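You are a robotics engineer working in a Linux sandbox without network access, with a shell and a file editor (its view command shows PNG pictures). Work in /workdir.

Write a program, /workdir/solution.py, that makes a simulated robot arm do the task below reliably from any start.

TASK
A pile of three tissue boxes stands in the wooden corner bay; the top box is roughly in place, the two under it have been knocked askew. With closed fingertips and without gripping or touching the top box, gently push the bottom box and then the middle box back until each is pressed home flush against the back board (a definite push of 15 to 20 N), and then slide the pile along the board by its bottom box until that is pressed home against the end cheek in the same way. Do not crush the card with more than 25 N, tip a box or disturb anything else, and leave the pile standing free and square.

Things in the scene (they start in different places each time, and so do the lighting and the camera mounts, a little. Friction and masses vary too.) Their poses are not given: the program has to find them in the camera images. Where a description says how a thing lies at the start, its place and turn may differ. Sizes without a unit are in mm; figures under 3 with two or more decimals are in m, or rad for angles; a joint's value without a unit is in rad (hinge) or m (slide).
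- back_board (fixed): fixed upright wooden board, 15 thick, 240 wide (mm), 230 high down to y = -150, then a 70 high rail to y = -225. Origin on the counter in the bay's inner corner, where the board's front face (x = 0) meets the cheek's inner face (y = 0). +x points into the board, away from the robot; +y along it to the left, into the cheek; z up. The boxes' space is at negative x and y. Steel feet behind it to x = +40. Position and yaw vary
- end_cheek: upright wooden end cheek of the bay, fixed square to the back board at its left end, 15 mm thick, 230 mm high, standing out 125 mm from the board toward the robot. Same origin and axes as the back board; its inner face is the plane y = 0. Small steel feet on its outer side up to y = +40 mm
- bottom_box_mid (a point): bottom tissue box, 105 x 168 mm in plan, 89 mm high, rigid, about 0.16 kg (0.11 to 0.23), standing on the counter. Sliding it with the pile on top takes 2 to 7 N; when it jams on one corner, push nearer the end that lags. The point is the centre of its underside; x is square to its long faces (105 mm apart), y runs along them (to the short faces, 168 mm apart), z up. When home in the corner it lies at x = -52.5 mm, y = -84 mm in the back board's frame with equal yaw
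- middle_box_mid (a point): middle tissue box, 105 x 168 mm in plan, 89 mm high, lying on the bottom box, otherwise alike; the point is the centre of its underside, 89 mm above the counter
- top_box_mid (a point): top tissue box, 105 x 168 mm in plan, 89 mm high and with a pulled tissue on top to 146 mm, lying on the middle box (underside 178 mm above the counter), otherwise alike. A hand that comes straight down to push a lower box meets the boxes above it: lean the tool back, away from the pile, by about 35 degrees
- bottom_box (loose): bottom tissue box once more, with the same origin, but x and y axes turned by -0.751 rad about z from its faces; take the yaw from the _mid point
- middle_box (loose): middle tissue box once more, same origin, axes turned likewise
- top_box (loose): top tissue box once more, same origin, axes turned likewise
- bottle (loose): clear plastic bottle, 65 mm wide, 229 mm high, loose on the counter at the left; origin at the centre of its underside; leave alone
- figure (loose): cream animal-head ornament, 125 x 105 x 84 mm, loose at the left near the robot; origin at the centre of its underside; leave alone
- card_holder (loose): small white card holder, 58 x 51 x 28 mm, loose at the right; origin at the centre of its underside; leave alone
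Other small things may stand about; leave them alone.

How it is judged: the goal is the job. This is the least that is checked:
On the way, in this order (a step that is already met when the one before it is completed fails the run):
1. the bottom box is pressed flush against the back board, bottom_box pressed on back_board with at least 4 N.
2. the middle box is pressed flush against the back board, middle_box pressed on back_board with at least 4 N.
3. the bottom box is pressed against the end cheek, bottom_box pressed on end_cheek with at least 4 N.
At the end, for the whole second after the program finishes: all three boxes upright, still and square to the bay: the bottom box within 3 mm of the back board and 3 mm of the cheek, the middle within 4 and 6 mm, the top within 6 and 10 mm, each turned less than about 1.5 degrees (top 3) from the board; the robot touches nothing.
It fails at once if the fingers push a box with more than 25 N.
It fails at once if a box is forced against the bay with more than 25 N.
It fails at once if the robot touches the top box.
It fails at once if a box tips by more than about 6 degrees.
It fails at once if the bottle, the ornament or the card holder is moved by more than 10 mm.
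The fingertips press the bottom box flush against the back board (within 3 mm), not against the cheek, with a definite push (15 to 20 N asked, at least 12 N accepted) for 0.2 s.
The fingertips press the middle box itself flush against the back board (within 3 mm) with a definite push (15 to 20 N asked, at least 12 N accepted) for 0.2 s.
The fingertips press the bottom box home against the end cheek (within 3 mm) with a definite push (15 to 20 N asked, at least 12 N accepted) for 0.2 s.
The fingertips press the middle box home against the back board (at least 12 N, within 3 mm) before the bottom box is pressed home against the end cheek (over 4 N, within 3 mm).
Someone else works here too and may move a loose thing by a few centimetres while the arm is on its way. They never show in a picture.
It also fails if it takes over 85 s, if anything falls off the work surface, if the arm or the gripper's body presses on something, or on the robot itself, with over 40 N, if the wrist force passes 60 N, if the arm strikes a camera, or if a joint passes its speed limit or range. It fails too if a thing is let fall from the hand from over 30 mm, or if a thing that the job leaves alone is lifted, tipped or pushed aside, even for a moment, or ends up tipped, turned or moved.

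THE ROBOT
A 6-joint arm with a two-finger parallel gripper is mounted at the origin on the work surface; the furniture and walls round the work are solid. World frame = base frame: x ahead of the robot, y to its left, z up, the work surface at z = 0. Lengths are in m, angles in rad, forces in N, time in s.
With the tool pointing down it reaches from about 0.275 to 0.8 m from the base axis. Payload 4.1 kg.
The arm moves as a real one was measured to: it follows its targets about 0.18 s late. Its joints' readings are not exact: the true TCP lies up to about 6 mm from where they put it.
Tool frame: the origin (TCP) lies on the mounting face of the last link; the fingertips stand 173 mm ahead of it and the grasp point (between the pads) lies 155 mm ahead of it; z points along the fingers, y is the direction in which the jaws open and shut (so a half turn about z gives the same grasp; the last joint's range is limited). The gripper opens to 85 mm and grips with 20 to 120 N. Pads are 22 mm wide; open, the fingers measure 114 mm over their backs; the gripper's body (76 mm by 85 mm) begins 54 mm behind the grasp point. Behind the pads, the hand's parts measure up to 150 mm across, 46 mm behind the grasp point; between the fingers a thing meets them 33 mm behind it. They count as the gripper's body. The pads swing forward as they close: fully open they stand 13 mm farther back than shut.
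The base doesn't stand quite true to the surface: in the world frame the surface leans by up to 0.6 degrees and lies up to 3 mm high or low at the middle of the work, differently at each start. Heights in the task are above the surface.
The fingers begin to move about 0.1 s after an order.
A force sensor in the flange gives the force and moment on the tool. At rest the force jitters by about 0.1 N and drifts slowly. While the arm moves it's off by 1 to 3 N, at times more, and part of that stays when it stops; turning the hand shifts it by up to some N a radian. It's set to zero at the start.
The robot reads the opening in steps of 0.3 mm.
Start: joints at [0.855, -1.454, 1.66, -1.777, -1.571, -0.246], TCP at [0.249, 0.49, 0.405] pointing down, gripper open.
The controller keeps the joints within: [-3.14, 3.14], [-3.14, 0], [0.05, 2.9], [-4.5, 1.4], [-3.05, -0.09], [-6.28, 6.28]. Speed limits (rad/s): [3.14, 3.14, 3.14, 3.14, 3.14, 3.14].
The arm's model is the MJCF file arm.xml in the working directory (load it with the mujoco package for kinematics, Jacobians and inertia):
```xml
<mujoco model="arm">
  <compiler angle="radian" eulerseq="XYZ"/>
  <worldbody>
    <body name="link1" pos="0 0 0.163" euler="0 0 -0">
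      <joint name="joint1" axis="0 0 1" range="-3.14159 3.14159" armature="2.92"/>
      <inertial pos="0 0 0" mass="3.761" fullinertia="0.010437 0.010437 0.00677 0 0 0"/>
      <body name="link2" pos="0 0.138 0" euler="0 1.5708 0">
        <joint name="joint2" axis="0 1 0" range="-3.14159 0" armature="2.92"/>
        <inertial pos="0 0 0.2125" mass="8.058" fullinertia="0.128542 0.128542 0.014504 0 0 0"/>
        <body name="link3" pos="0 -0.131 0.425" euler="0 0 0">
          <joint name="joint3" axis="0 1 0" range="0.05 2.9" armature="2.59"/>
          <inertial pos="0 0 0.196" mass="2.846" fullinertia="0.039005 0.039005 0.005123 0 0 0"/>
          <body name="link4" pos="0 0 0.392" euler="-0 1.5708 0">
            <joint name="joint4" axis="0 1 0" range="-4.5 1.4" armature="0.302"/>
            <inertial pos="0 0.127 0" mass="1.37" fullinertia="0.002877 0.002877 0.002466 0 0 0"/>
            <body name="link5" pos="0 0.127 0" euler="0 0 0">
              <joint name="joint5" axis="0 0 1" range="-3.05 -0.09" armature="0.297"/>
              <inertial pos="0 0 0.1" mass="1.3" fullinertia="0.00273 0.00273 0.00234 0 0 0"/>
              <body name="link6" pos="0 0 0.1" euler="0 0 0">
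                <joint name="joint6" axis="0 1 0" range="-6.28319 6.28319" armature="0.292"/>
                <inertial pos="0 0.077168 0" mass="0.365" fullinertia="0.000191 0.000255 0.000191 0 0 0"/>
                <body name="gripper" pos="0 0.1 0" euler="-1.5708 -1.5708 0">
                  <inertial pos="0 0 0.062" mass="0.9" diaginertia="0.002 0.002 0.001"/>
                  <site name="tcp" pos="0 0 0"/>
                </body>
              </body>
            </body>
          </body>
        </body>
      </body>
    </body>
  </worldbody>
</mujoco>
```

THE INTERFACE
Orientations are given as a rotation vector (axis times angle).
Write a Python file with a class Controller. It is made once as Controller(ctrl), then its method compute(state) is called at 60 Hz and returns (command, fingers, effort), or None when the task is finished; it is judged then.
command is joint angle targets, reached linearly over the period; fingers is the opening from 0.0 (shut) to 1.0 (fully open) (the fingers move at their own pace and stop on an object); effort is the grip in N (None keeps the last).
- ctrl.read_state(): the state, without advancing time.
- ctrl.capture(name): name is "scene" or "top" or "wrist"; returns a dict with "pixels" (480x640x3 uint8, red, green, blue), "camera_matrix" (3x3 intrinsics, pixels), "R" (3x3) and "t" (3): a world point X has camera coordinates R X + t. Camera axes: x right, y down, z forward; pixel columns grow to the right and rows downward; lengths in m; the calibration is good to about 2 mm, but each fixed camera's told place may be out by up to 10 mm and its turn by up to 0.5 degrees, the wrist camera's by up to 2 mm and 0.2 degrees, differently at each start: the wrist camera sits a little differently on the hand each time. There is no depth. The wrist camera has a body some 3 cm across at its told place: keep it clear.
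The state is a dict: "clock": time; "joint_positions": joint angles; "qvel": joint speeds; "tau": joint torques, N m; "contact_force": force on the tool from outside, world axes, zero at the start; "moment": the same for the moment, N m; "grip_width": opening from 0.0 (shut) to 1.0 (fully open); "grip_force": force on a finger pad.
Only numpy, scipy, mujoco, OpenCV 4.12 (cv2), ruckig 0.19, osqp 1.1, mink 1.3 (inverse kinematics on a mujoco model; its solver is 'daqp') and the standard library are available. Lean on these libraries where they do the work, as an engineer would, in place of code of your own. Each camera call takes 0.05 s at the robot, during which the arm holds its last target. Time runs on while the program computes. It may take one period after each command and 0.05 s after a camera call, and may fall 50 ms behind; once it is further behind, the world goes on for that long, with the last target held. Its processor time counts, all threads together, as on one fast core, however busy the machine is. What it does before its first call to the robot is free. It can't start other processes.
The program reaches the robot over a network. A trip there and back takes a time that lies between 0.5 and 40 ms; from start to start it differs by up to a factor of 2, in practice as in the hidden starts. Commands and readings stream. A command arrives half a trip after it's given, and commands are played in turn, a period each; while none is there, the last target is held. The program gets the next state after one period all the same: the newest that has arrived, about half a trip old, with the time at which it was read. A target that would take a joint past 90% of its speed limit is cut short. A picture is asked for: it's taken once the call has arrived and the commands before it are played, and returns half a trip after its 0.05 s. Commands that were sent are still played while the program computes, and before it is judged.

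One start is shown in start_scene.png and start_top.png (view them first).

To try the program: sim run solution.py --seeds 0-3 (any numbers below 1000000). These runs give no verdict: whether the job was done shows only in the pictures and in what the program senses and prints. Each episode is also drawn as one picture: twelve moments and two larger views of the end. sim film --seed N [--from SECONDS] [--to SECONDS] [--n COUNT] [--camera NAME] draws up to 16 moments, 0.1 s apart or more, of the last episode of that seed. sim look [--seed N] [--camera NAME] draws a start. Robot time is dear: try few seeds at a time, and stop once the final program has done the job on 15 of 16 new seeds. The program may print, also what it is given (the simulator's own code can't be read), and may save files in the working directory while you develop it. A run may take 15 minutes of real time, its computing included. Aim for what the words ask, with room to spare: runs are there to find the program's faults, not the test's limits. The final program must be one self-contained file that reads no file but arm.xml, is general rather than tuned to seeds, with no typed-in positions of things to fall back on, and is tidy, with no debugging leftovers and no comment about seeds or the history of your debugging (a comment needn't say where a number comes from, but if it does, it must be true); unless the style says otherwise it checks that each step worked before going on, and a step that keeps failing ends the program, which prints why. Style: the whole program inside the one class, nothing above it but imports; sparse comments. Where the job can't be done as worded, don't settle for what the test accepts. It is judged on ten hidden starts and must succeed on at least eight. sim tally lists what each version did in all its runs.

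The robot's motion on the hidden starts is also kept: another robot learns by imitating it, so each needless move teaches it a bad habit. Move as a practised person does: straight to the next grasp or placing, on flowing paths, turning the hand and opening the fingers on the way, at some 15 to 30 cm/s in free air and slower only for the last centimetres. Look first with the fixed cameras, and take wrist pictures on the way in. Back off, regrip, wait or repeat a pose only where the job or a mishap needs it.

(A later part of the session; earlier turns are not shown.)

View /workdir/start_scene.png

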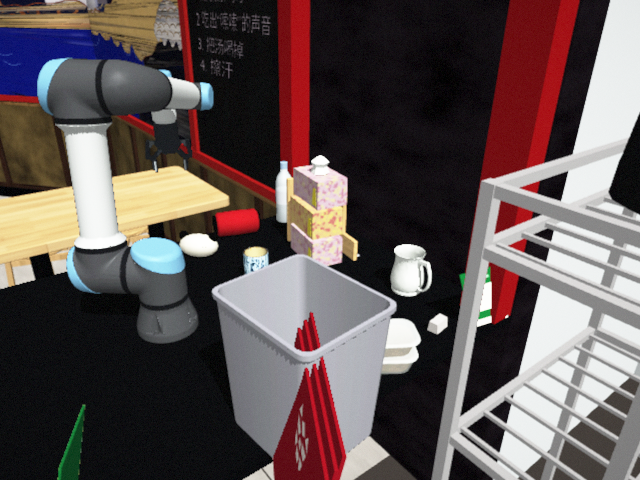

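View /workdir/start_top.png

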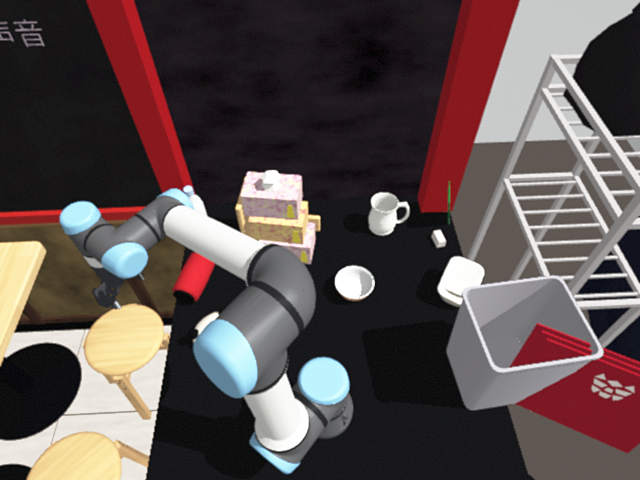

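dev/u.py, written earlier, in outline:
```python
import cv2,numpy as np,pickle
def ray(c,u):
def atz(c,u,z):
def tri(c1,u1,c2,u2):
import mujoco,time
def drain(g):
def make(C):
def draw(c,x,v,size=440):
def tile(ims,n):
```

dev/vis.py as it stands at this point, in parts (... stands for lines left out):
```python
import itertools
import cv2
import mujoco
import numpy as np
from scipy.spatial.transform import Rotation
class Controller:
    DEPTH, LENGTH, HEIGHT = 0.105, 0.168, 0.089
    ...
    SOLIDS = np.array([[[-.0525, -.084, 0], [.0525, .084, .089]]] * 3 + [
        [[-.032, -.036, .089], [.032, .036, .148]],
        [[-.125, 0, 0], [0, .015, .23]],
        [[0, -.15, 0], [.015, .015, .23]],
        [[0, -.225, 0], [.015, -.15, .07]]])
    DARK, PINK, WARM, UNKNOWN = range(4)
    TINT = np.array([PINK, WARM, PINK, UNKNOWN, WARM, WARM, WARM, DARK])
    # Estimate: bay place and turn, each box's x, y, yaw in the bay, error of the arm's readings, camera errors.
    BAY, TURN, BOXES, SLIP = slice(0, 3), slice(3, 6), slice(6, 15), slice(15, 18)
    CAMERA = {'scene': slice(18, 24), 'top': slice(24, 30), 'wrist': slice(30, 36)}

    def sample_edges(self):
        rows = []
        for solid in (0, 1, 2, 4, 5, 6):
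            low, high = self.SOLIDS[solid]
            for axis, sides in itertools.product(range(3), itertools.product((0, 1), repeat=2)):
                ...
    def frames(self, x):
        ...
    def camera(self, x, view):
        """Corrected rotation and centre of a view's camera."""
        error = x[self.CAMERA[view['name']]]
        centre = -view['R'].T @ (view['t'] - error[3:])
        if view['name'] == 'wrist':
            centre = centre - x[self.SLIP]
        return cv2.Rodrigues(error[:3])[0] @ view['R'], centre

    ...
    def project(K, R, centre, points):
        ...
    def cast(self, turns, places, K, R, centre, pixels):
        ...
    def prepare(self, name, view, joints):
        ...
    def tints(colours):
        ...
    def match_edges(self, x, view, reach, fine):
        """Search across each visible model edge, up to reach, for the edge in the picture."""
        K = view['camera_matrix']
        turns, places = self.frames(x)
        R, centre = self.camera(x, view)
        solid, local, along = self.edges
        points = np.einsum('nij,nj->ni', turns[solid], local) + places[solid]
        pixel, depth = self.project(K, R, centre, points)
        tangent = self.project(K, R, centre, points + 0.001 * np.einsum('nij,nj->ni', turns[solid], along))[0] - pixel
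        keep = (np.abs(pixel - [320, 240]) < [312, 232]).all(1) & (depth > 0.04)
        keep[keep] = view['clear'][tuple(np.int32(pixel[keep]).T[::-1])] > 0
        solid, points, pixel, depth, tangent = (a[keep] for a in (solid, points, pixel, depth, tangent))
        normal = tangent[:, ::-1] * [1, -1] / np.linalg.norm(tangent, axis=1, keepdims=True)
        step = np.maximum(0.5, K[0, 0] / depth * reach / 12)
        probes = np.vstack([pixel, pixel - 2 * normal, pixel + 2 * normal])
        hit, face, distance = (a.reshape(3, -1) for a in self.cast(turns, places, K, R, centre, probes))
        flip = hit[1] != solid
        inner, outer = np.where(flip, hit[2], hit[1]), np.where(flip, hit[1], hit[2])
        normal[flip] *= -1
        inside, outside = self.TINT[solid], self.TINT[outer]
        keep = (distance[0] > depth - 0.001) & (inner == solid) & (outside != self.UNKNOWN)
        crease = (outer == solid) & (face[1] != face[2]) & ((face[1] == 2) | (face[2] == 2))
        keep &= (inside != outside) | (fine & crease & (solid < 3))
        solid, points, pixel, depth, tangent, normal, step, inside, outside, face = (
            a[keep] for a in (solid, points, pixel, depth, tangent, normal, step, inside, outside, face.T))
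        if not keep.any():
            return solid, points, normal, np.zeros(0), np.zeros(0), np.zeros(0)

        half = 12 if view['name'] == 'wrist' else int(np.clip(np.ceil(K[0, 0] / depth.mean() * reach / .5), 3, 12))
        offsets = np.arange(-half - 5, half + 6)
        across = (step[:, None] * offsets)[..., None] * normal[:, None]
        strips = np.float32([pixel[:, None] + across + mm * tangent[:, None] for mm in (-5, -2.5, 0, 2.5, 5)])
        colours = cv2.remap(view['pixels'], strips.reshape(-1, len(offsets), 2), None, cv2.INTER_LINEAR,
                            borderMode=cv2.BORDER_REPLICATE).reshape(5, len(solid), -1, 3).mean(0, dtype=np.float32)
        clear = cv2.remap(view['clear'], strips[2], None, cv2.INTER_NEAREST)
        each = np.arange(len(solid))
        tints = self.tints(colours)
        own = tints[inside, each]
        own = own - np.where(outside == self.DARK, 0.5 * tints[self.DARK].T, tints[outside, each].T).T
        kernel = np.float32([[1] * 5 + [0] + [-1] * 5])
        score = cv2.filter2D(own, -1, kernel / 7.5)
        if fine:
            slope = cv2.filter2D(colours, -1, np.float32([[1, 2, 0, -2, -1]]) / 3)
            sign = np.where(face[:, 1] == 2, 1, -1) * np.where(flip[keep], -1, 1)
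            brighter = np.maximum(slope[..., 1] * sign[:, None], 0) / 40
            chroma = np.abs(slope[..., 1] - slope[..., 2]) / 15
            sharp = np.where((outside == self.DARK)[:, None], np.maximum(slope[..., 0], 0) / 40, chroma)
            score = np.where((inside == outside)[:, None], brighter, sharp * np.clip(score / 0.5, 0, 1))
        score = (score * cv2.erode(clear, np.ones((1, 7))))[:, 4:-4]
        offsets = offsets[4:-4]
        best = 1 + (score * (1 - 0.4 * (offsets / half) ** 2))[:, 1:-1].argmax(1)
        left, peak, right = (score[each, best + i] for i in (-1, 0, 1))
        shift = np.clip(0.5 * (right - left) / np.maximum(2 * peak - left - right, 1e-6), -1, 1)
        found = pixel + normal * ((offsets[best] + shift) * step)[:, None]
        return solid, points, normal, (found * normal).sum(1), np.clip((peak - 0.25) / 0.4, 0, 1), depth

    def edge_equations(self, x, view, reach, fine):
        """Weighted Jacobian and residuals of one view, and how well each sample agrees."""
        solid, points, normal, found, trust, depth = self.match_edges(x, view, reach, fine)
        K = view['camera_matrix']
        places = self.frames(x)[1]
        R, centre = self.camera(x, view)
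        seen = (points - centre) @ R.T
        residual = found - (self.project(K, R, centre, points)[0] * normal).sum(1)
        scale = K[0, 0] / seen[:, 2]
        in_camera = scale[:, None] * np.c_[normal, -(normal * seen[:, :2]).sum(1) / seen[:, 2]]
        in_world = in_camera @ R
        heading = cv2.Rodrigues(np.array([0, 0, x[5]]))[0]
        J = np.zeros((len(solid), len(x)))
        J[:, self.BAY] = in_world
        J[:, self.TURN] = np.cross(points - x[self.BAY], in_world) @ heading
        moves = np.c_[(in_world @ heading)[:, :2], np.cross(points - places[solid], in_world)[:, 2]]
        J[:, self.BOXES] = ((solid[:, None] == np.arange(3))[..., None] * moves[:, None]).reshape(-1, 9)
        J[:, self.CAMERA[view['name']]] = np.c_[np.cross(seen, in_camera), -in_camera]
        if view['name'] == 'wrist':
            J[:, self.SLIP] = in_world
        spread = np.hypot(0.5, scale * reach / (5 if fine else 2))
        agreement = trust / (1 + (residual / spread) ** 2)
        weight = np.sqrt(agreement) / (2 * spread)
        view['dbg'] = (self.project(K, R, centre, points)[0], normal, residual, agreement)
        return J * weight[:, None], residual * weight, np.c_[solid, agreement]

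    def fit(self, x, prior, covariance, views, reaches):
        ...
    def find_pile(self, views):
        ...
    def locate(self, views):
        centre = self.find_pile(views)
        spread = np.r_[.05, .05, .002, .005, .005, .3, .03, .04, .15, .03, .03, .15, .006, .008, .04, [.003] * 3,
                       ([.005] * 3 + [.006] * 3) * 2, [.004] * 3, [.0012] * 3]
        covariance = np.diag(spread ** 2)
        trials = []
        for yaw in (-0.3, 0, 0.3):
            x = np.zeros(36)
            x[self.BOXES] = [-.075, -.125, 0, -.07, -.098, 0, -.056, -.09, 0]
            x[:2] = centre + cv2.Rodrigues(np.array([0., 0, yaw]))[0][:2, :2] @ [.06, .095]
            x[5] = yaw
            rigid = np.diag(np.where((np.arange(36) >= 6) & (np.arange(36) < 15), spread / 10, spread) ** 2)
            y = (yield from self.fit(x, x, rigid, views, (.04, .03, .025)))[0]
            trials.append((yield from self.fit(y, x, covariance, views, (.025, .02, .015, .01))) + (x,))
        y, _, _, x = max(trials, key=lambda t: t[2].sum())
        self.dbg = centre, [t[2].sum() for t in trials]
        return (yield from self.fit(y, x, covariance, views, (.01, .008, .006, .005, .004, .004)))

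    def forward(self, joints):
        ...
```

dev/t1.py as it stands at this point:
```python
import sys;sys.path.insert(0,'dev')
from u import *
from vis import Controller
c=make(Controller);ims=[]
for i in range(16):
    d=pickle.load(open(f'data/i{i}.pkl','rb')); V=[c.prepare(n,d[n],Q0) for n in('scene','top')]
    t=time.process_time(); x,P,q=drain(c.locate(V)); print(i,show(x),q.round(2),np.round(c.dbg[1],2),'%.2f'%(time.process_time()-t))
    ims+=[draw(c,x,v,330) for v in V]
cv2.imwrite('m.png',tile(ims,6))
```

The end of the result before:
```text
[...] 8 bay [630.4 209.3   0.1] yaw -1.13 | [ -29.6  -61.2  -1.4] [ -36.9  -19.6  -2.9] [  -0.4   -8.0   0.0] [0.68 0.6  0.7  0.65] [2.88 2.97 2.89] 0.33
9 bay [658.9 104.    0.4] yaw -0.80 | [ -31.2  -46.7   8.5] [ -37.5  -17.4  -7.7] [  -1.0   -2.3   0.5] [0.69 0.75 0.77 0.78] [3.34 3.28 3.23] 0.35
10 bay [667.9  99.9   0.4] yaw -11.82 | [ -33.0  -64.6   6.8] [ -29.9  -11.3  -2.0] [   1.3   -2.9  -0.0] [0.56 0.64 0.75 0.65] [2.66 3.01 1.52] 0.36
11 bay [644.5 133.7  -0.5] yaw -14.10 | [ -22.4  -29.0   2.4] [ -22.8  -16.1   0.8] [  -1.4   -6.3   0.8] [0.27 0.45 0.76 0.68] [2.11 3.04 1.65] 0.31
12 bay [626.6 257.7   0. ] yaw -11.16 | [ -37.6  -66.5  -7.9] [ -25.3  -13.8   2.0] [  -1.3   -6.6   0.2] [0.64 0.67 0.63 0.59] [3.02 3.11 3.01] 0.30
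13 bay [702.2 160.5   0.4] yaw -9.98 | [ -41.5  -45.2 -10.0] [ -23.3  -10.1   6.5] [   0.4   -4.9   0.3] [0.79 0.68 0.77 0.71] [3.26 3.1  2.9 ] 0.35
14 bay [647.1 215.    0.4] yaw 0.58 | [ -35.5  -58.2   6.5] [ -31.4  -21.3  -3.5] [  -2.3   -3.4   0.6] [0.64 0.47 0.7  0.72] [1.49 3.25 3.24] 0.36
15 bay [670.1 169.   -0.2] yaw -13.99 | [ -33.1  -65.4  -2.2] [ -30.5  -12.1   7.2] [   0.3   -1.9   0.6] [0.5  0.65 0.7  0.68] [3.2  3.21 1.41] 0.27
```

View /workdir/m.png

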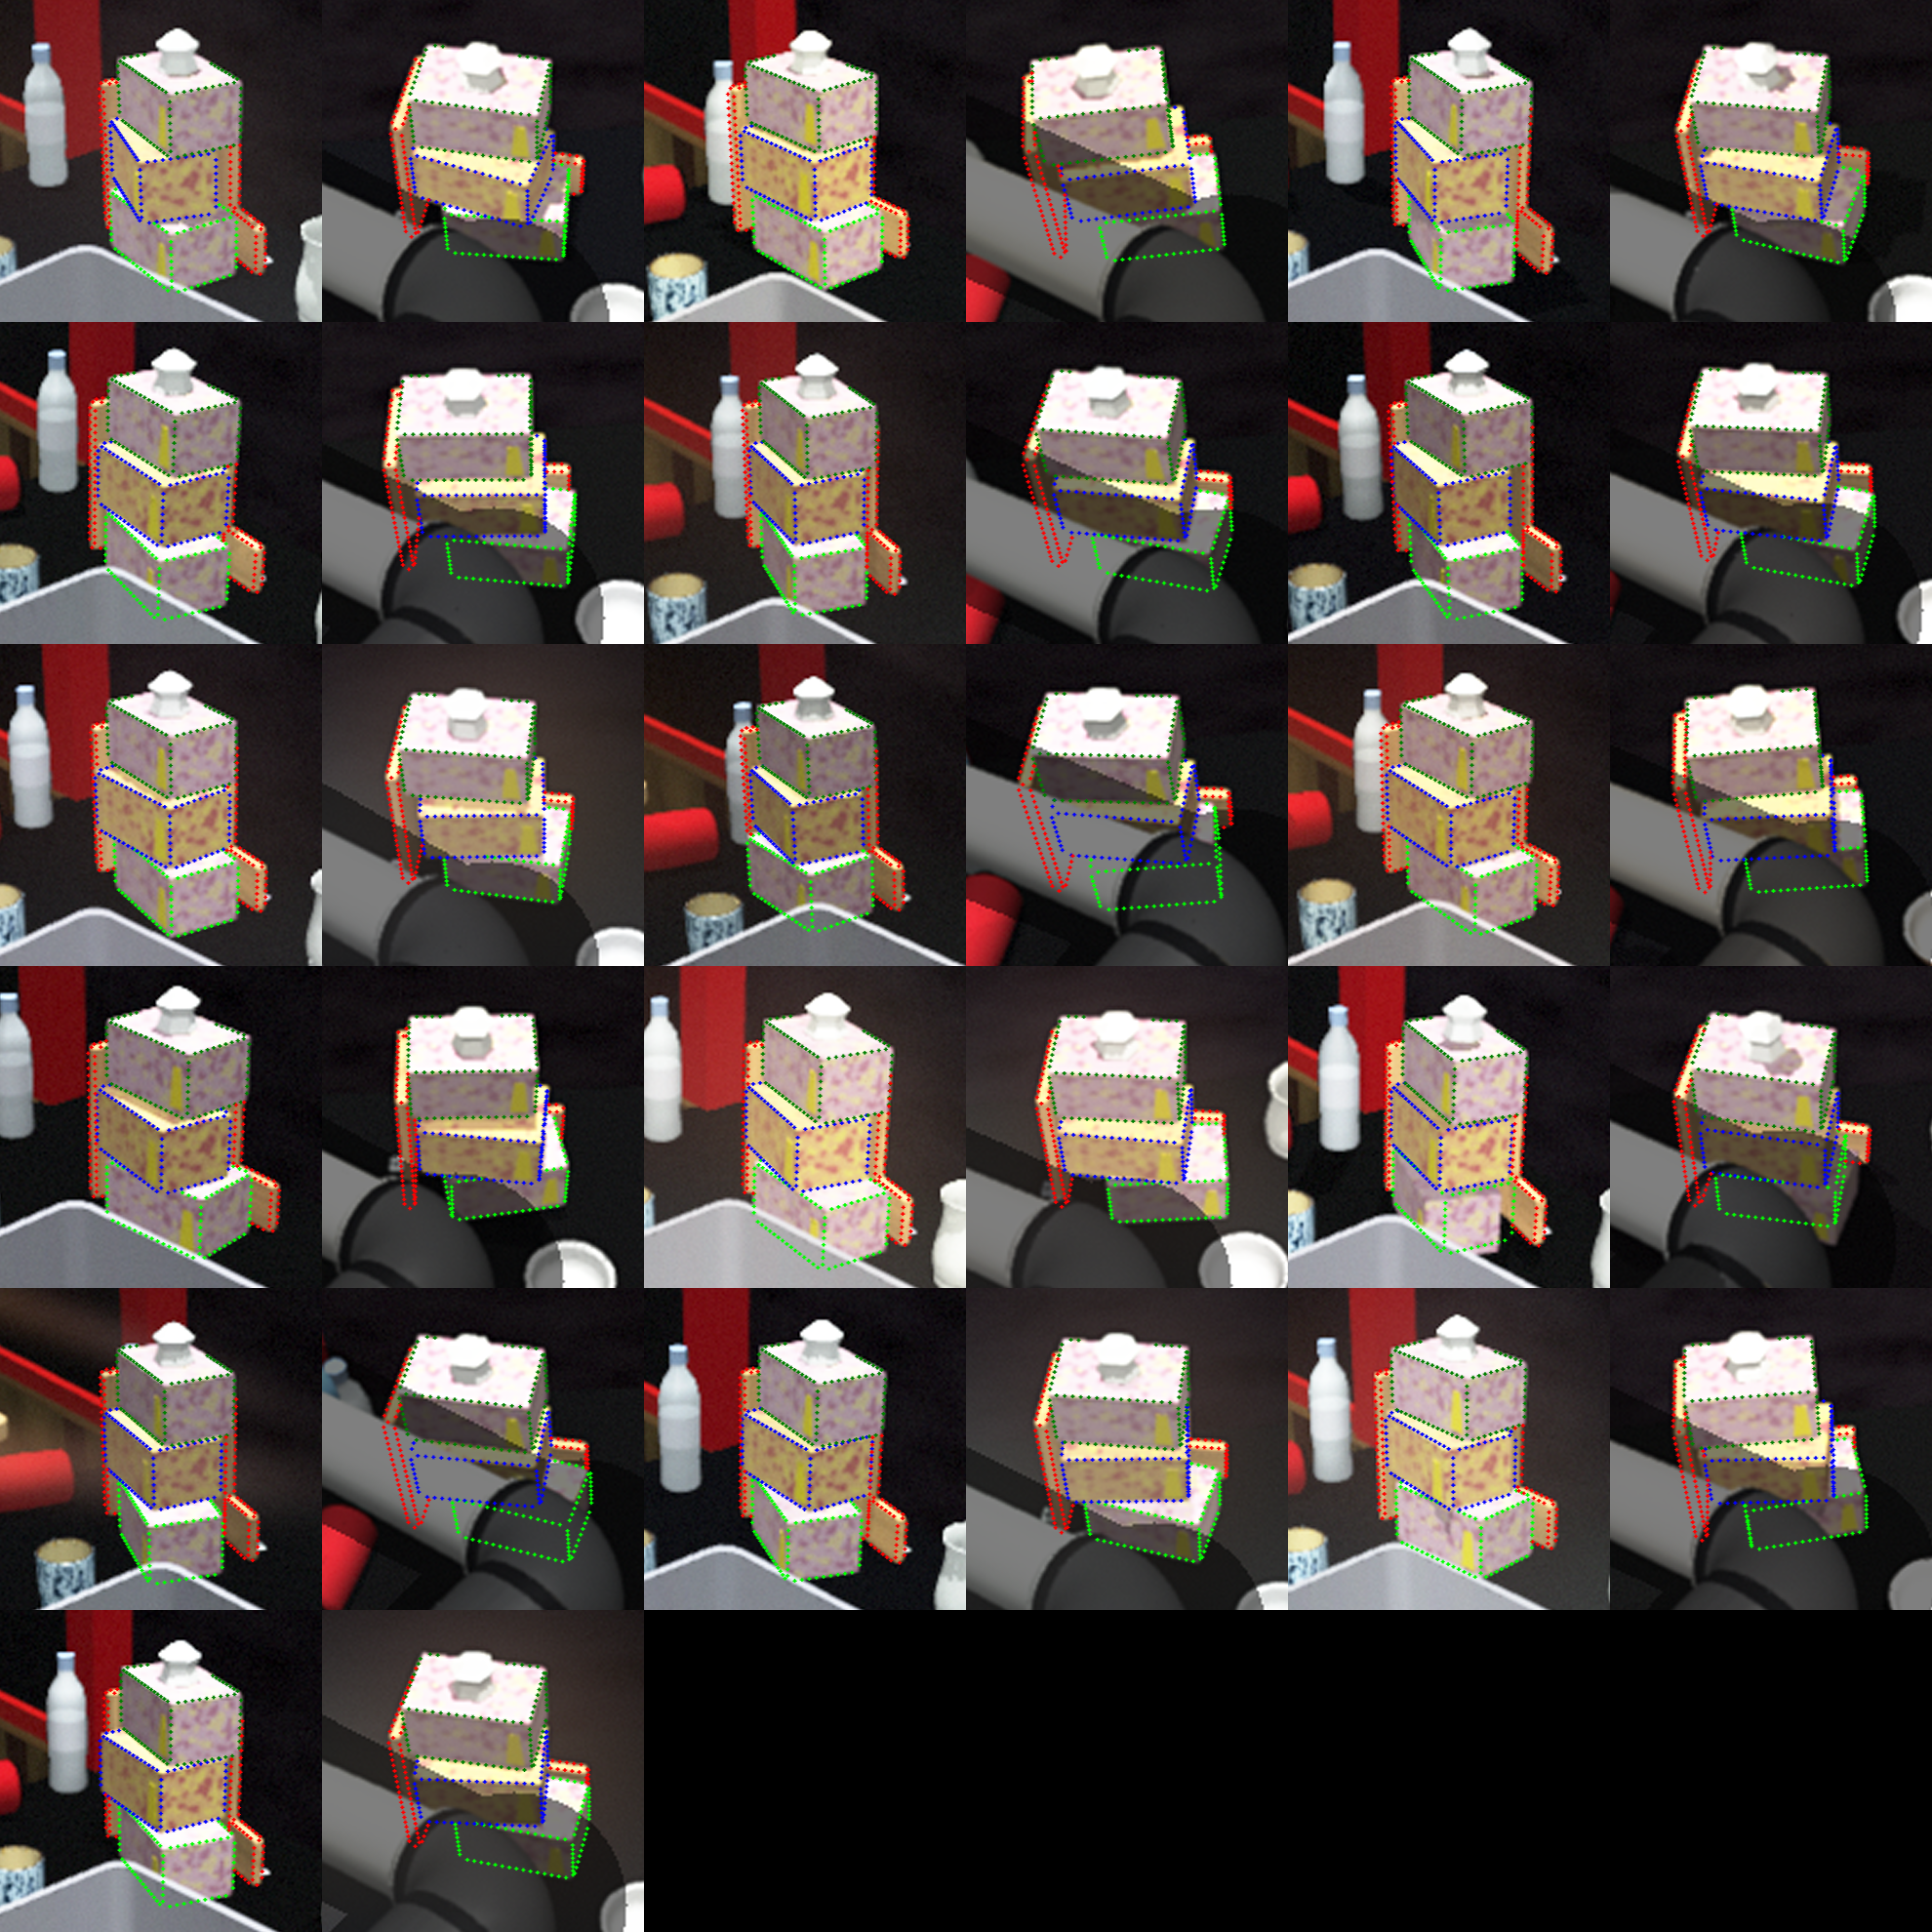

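```bash
cd /workdir; python - <<'E'
s=open('dev/vis.py').read()
s=s.replace("'scene': slice(18, 24), 'top': slice(24, 30), 'wrist': slice(30, 36)","'scene': slice(18, 25), 'top': slice(25, 32), 'wrist': slice(32, 39)")
s=s.replace("error[3:])","error[3:6])")
s=s.replace("return solid, points, normal, np.zeros(0), np.zeros(0), np.zeros(0)","return solid, points, normal, depth, depth, depth")
s=s.replace("np.clip((peak - 0.25) / 0.4, 0, 1), depth","np.clip((peak - 0.25) / 0.4, 0, 1), outside == self.DARK")
s=s.replace("found, trust, depth =","found, trust, outline =")
s=s.replace("[0] * normal).sum(1)\n","[0] * normal).sum(1) - outline * x[self.CAMERA[view['name']]][6]\n")
s=s.replace("in_camera), -in_camera]","in_camera), -in_camera, outline]")
s=s.replace("([.005] * 3 + [.006] * 3) * 2, [.004] * 3, [.0012] * 3]","([.005] * 3 + [.006] * 3 + [.3]) * 2, [.004] * 3, [.0012] * 3, .3]")
s=s.replace("zeros(36)","zeros(39)").replace("arange(36)","arange(39)")
s=s.replace("[-.075, -.125, 0, -.07, -.098, 0, -.056, -.09, 0]","[-.085, -.135, 0, -.08, -.1, 0, -.055, -.089, 0]")
s+='''
    def update(self, x, covariance, views, slip=0.0005):
        covariance = covariance + np.diag(np.r_[[0] * 6, [.03, .03, .15] * 3, [slip] * 3, [0] * 21] ** 2)
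        return (yield from self.fit(x, x, covariance, views, (.03, .025, .018, .012, .008, .006, .004, .003)))
'''
open('dev/vis.py','w').write(s)
E
cat > dev/t2.py <<'E'
import sys;sys.path.insert(0,'dev')
from u import *
from vis import Controller
c=make(Controller);ims=[]
P,L=pickle.load(open('data/p0.pkl','rb'))
def pv(i):
    n,t,v=P[i]; q=L[np.abs(L[:,0]-t).argmin(),-6:]
    return c.prepare(n,dict(v,tip=(313,305)),q)
x,C,q=drain(c.locate([pv(0),pv(1)])); print(show(x))
for g in ([3],[4],[5],[6],[7,9],[10,11],[12],[13],[14,15,16]):
    V=[pv(i) for i in g]; t=time.process_time(); x,C,q=drain(c.update(x,C,V)); print(g,show(x),q.round(2),(x[15:18]*1e3).round(1),'face x %.1f'%(1e3*(x[:2]+x[15:17]-[.5526,.0162])@[np.cos(x[5]),np.sin(x[5])]-105),x[[24,31,38]],'%.3f'%(time.process_time()-t))
    ims+=[draw(c,x,v,480) for v in V]
print(np.sqrt(np.diag(C))*1e3,x*1e3)
cv2.imwrite('m.png',tile(ims,4))
E
export OMP_NUM_THREADS=1; python dev/t1.py; python dev/t2.py
```

View /workdir/m.png

```text
0 bay [691.5 119.3   0.4] yaw -14.88 | [ -29.8  -46.0   6.1] [ -28.2  -12.7  -9.2] [   1.2   -7.1   0.6] [0.58 0.74 0.74 0.69] [3.26 3.21 2.71] 0.39
1 bay [650.8 270.3  -0.2] yaw 1.69 | [ -36.7  -58.6  -0.5] [ -27.4  -23.1   1.5] [  -0.3   -3.1   0.3] [0.74 0.75 0.78 0.55] [1.44 3.5  3.54] 0.40
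2 bay [692.4 143.1   0.2] yaw -13.41 | [ -32.3  -51.4  -9.0] [ -33.1  -16.6  -4.8] [   0.8   -4.6   0.8] [0.61 0.62 0.71 0.66] [3.3  3.28 1.49] 0.45
3 bay [629.2 162.6  -0.5] yaw -3.80 | [ -42.4  -58.9  -6.2] [ -27.4  -21.5   0.1] [  -1.3   -4.0   0.1] [0.57 0.7  0.73 0.84] [3.11 3.22 2.9 ] 0.37
4 bay [654.4 227.6  -0. ] yaw -12.86 | [ -32.5  -59.5  -6.2] [ -23.1  -16.3   0.2] [   1.2   -3.6   0.4] [0.7  0.67 0.78 0.56] [3.3  3.3  1.84] 0.36
5 bay [650.  184.3  -0.4] yaw -9.49 | [ -40.9  -59.9  -8.8] [ -35.8  -11.9  -3.9] [   1.0   -2.7   0.3] [0.52 0.63 0.6  0.69] [3.03 3.22 1.6 ] 0.36
6 bay [678.8 167.3   0.3] yaw -7.78 | [ -28.3  -54.0  -2.3] [ -28.3  -20.5   7.6] [  -1.0   -1.1   1.0] [0.7  0.71 0.73 0.72] [1.97 3.36 2.78] 0.39
7 bay [623.7 261.9   0.2] yaw -10.39 | [ -38.6  -50.0   7.5] [ -25.7  -18.9  -3.1] [   0.2   -6.3   0.3] [0.63 0.66 0.64 0.52] [3.15 3.15 3.22] 0.39
8 bay [630.8 208.5   0. ] yaw -0.92 | [ -29.3  -60.3  -1.5] [ -36.8  -18.4  -2.8] [  -0.1   -7.2   0.1] [0.69 0.62 0.73 0.69] [2.44 3.29 2.99] 0.32
9 bay [659.3 103.8   0.3] yaw -0.52 | [ -31.0  -46.0   8.0] [ -37.5  -16.8  -7.6] [  -0.9   -1.8   0.2] [0.71 0.68 0.79 0.75] [2.58 3.32 3.3 ] 0.35
10 bay [668.5 101.    0.3] yaw -11.73 | [ -32.1  -64.4   6.3] [ -29.5  -11.2  -2.1] [   1.6   -2.7  -0.1] [0.55 0.65 0.76 0.65] [2.31 3.09 2.38] 0.35
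11 bay [642.9 135.1  -0.5] yaw -13.28 | [ -22.9  -42.0   4.4] [ -24.6  -16.6   2.8] [  -0.6   -5.9   0.1] [0.21 0.38 0.73 0.69] [2.69 2.96 1.67] 0.32
12 bay [627.6 257.5  -0. ] yaw -11.23 | [ -38.0  -67.1  -7.9] [ -25.6  -14.4   2.2] [  -1.4   -6.7   0.3] [0.65 0.66 0.66 0.6 ] [3.13 3.13 3.04] 0.32
13 bay [703.  160.6   0.3] yaw -9.93 | [ -41.5  -45.1 -10.1] [ -23.3  -10.1   6.5] [   0.5   -4.6   0.3] [0.79 0.68 0.78 0.71] [3.33 3.25 2.95] 0.40
14 bay [647.8 215.5   0.3] yaw 0.67 | [ -34.9  -57.6   6.7] [ -32.0  -20.0  -4.5] [  -1.8   -2.8   0.6] [0.64 0.56 0.73 0.75] [1.56 3.26 3.27] 0.36
15 bay [670.4 168.9  -0.2] yaw -13.93 | [ -33.1  -65.3  -2.2] [ -30.5  -12.0   7.3] [   0.4   -1.8   0.6] [0.49 0.64 0.7  0.69] [3.23 3.23 1.47] 0.36
bay [691.5 119.3   0.4] yaw -14.88 | [ -29.8  -46.0   6.1] [ -28.2  -12.7  -9.2] [   1.2   -7.1   0.6]
[3] bay [693.1 121.    1.1] yaw -14.60 | [ -31.3  -44.6   5.2] [ -29.3  -12.2  -9.3] [  -0.1   -6.7   0.3] [0.87 0.85 0.96 0.63] [0.5 0.1 1.8] face x 5.0 [0.003 0.146 0.152] 0.050
[4] bay [693.6 120.4   1.3] yaw -14.58 | [ -32.9  -44.9   5.3] [ -31.5  -12.4  -9.2] [  -2.8   -7.4   0.4] [0.89 0.83 0.97 0.68] [ 0.7 -0.2  2.5] face x 5.9 [-0.002  0.15   0.241] 0.051
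[5] bay [694.  120.8   1.3] yaw -14.50 | [ -33.0  -45.7   5.4] [ -31.9  -12.9  -9.3] [  -3.4   -8.0   0.4] [0.96 0.84 0.98 0.78] [0.8 0.  2.4] face x 6.4 [-0.006  0.162  0.279] 0.048
[6] bay [694.  121.1   1.3] yaw -14.48 | [ -32.6  -46.1   5.3] [ -31.6  -13.3  -9.5] [  -3.1   -8.1   0.4] [0.94 0.8  0.   0.86] [0.7 0.2 1.9] face x 6.3 [-0.007  0.17   0.308] 0.040
[7, 9] bay [693.7 121.    1.1] yaw -14.77 | [ -31.1  -46.4   5.8] [ -29.8  -13.2  -9.1] [   0.4   -7.5   0.8] [0.68 0.6  0.8  0.63] [0.  0.6 1.2] face x 4.6 [-0.     0.161  0.301] 0.095
[10, 11] bay [693.6 120.9   1.1] yaw -14.86 | [  -0.2  -50.5   0.9] [ -10.7  -15.1  -7.6] [   1.2  -10.3   0.9] [0.73 0.68 0.83 0.55] [-0.   0.6  1.1] face x 4.2 [0.025 0.16  0.299] 0.085
[12] bay [693.6 121.    1.1] yaw -14.84 | [  -0.4  -50.0   0.8] [ -11.0  -14.5  -6.7] [   1.2  -10.3   0.9] [0.97 0.7  0.   0.63] [-0.1  0.7  1.1] face x 4.2 [0.023 0.162 0.303] 0.039
[13] bay [693.6 120.9   1.1] yaw -14.86 | [  -1.0  -49.3   0.9] [ -11.5  -14.2  -6.6] [  -0.5  -10.4   1.0] [0.97 0.85 0.93 0.73] [0.4 0.6 1.4] face x 4.7 [0.025 0.162 0.308] 0.048
[14, 15, 16] bay [693.4 120.6   1.1] yaw -14.96 | [  -0.5  -49.7   1.1] [ -10.9  -14.2  -6.6] [   0.5  -10.0   1.1] [0.72 0.69 0.78 0.68] [0.6 0.8 1.2] face x 4.5 [0.052 0.151 0.321] 0.155
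[  3.074   3.163   1.666   2.442   2.399   4.732   0.631   0.576   7.799   0.594   0.706   7.904   0.64    0.743   8.152   2.816   2.78    1.869
   2.659   2.9     2.874   4.542   4.284   4.001 102.278   3.03    2.998   3.75    4.445   4.383   4.123 131.807   2.391   2.538   2.872   1.145
   1.087   1.13  182.774] [ 693.383  120.618    1.129    9.666    0.629 -261.141  -53.015 -133.717   18.996  -63.395  -98.218 -115.457  -52.045  -94.033   18.363    0.644
    0.842    1.246    6.523   -1.177    3.398   -0.762   -0.018    0.179   52.198    4.308    0.258   -0.477   -0.114   -0.447    3.008  151.325
    2.418    0.417   -0.089    0.012    0.168    0.277  321.085]
```

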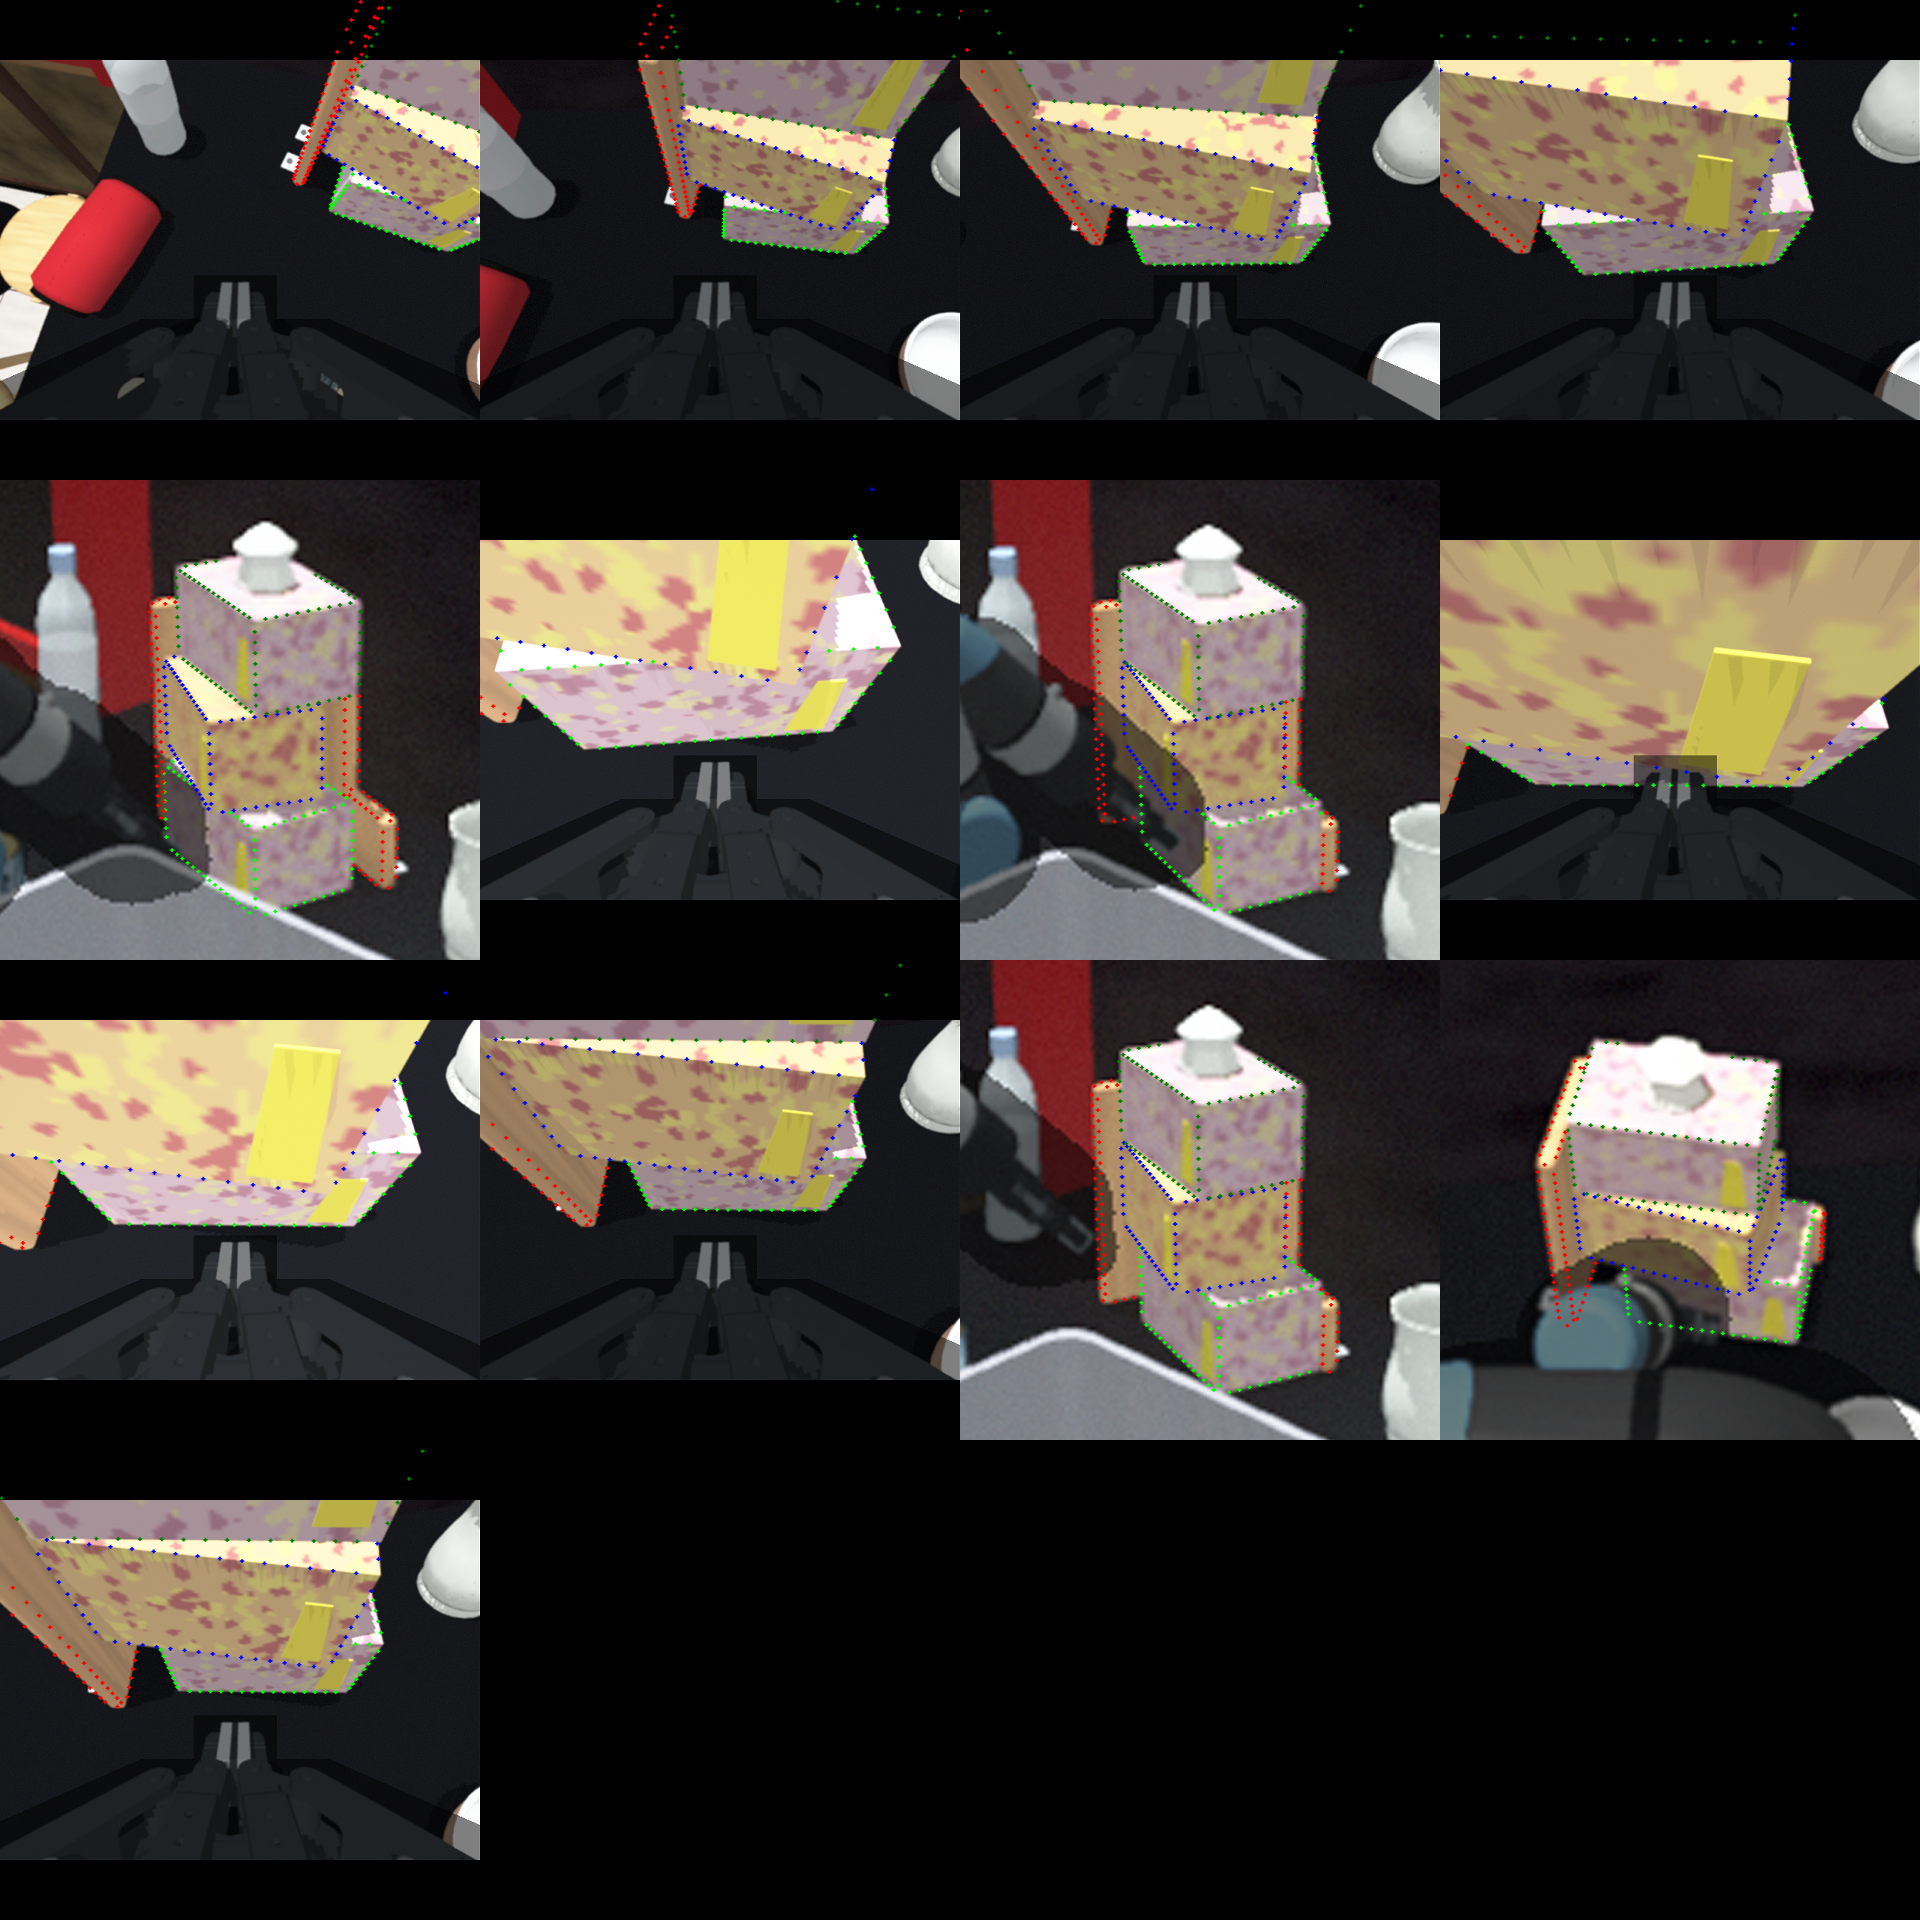

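```bash
cd /workdir; sed -i "s/view\['dbg'\] = .*/view['dbg'] = (points, normal, residual \/ scale, agreement, solid, outline)/" dev/vis.py; cat > dev/t3.py <<'E'
import sys;sys.path.insert(0,'dev')
from u import *
from vis import Controller
import collections
c=make(Controller);A=collections.defaultdict(list)
def acc(x,v):
    c.edge_equations(x,v,.004,True)
    pts,n,r,a,so,ol=v['dbg']; T,P=c.frames(x)
    for p,ri,ai,s,o in zip(pts,r,a,so,ol):
        l=T[s].T@(p-P[s]); k=tuple('lo' if abs(l[i]-c.SOLIDS[s,0,i])<1e-5 else 'hi' if abs(l[i]-c.SOLIDS[s,1,i])<1e-5 else '--' for i in range(3))
        if ai>.1: A[v['name'],int(s),k,bool(o)].append(ri*1e3)
for i in range(16):
    if i==11: continue
    d=pickle.load(open(f'data/i{i}.pkl','rb')); V=[c.prepare(n,d[n],Q0) for n in('scene','top')]
    x,P,q=drain(c.locate(V))
    for v in V: acc(x,v)
for k in sorted(A):
    if len(A[k])>25: print(k,len(A[k]),'%.2f %.2f'%(np.mean(A[k]),np.std(A[k])))
P,L=pickle.load(open('data/p0.pkl','rb'))
cv2.imwrite('m.png',np.hstack([cv2.resize(P[i][2]['pixels'][y:y+200,x:x+200,::-1],None,fx=3,fy=3,interpolation=cv2.INTER_CUBIC) for i,x,y in((3,340,0),(4,190,50),(16,30,150))]))
E
python dev/t3.py
```

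View /workdir/m.png

```text
('scene', 0, ('--', 'lo', 'hi'), False) 124 -0.63 0.80
('scene', 0, ('--', 'lo', 'lo'), True) 82 0.14 0.53
('scene', 0, ('hi', '--', 'hi'), False) 56 0.86 0.74
('scene', 0, ('hi', 'lo', '--'), False) 79 -0.05 1.07
('scene', 0, ('hi', 'lo', '--'), True) 40 -0.46 0.50
('scene', 0, ('lo', '--', 'hi'), False) 143 1.60 1.65
('scene', 0, ('lo', '--', 'lo'), True) 103 -0.05 0.95
('scene', 0, ('lo', 'hi', '--'), False) 70 0.43 1.03
('scene', 0, ('lo', 'hi', '--'), True) 42 0.41 0.77
('scene', 1, ('--', 'lo', 'hi'), False) 113 0.42 2.68
('scene', 1, ('--', 'lo', 'lo'), False) 130 -0.55 1.14
('scene', 1, ('lo', '--', 'hi'), False) 211 0.57 0.88
('scene', 1, ('lo', '--', 'lo'), False) 166 -1.04 1.40
('scene', 1, ('lo', 'hi', '--'), True) 51 0.63 1.90
('scene', 2, ('--', 'hi', 'hi'), True) 59 0.87 0.68
('scene', 2, ('--', 'lo', 'hi'), False) 133 -1.30 0.62
('scene', 2, ('--', 'lo', 'lo'), False) 125 -0.08 0.99
('scene', 2, ('hi', '--', 'hi'), True) 99 0.88 0.45
('scene', 2, ('hi', 'lo', '--'), True) 120 0.69 0.80
('scene', 2, ('lo', '--', 'hi'), False) 210 0.98 0.73
('scene', 2, ('lo', '--', 'lo'), False) 221 -0.27 0.92
('scene', 2, ('lo', 'hi', '--'), False) 77 0.09 0.71
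('scene', 2, ('lo', 'hi', '--'), True) 34 -0.57 1.53
('scene', 4, ('--', 'hi', 'hi'), True) 31 -0.56 0.86
('scene', 4, ('lo', 'hi', '--'), True) 165 -1.54 1.48
('scene', 4, ('lo', 'lo', '--'), True) 89 3.11 1.89
('scene', 5, ('hi', 'lo', '--'), True) 125 -0.64 0.72
('scene', 6, ('hi', '--', 'hi'), True) 88 -0.22 0.47
('scene', 6, ('hi', 'lo', '--'), True) 85 -0.07 1.49
('scene', 6, ('lo', '--', 'lo'), True) 63 -1.40 0.64
('top', 0, ('--', 'lo', 'hi'), False) 33 0.20 1.27
('top', 0, ('--', 'lo', 'hi'), True) 58 0.73 0.86
('top', 0, ('hi', '--', 'hi'), False) 46 1.16 1.17
('top', 0, ('hi', 'lo', '--'), True) 46 -1.08 2.19
('top', 0, ('lo', '--', 'hi'), False) 40 0.85 1.52
('top', 1, ('--', 'lo', 'hi'), False) 58 -0.30 1.08
('top', 1, ('--', 'lo', 'hi'), True) 40 1.80 1.39
('top', 1, ('--', 'lo', 'lo'), False) 63 -0.94 1.17
('top', 1, ('hi', 'lo', '--'), True) 56 0.08 1.56
('top', 1, ('lo', '--', 'hi'), False) 145 0.32 1.09
('top', 1, ('lo', '--', 'lo'), False) 52 -1.41 1.63
('top', 1, ('lo', 'lo', '--'), False) 42 0.14 1.94
('top', 2, ('--', 'hi', 'hi'), False) 59 0.62 0.53
('top', 2, ('--', 'hi', 'hi'), True) 57 1.73 1.40
('top', 2, ('--', 'lo', 'hi'), False) 58 -1.08 0.66
('top', 2, ('--', 'lo', 'hi'), True) 77 1.62 0.86
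('top', 2, ('--', 'lo', 'lo'), False) 73 -1.00 1.05
('top', 2, ('--', 'lo', 'lo'), True) 31 0.47 1.47
('top', 2, ('hi', '--', 'hi'), True) 101 0.80 0.55
('top', 2, ('hi', 'lo', '--'), True) 101 -0.60 1.37
('top', 2, ('lo', '--', 'hi'), False) 219 0.74 0.64
('top', 2, ('lo', '--', 'lo'), False) 162 -0.31 1.38
('top', 2, ('lo', 'hi', '--'), False) 81 0.70 1.40
('top', 2, ('lo', 'lo', '--'), False) 57 0.38 1.97
('top', 4, ('--', 'hi', 'hi'), True) 102 0.18 0.59
('top', 4, ('--', 'lo', 'hi'), False) 28 0.91 0.81
('top', 4, ('lo', 'hi', '--'), True) 63 -1.18 0.74
('top', 6, ('hi', '--', 'hi'), True) 53 -0.21 0.71
('top', 6, ('hi', 'lo', '--'), True) 43 -0.77 0.41
('top', 6, ('lo', 'lo', '--'), True) 38 0.75 0.94
```

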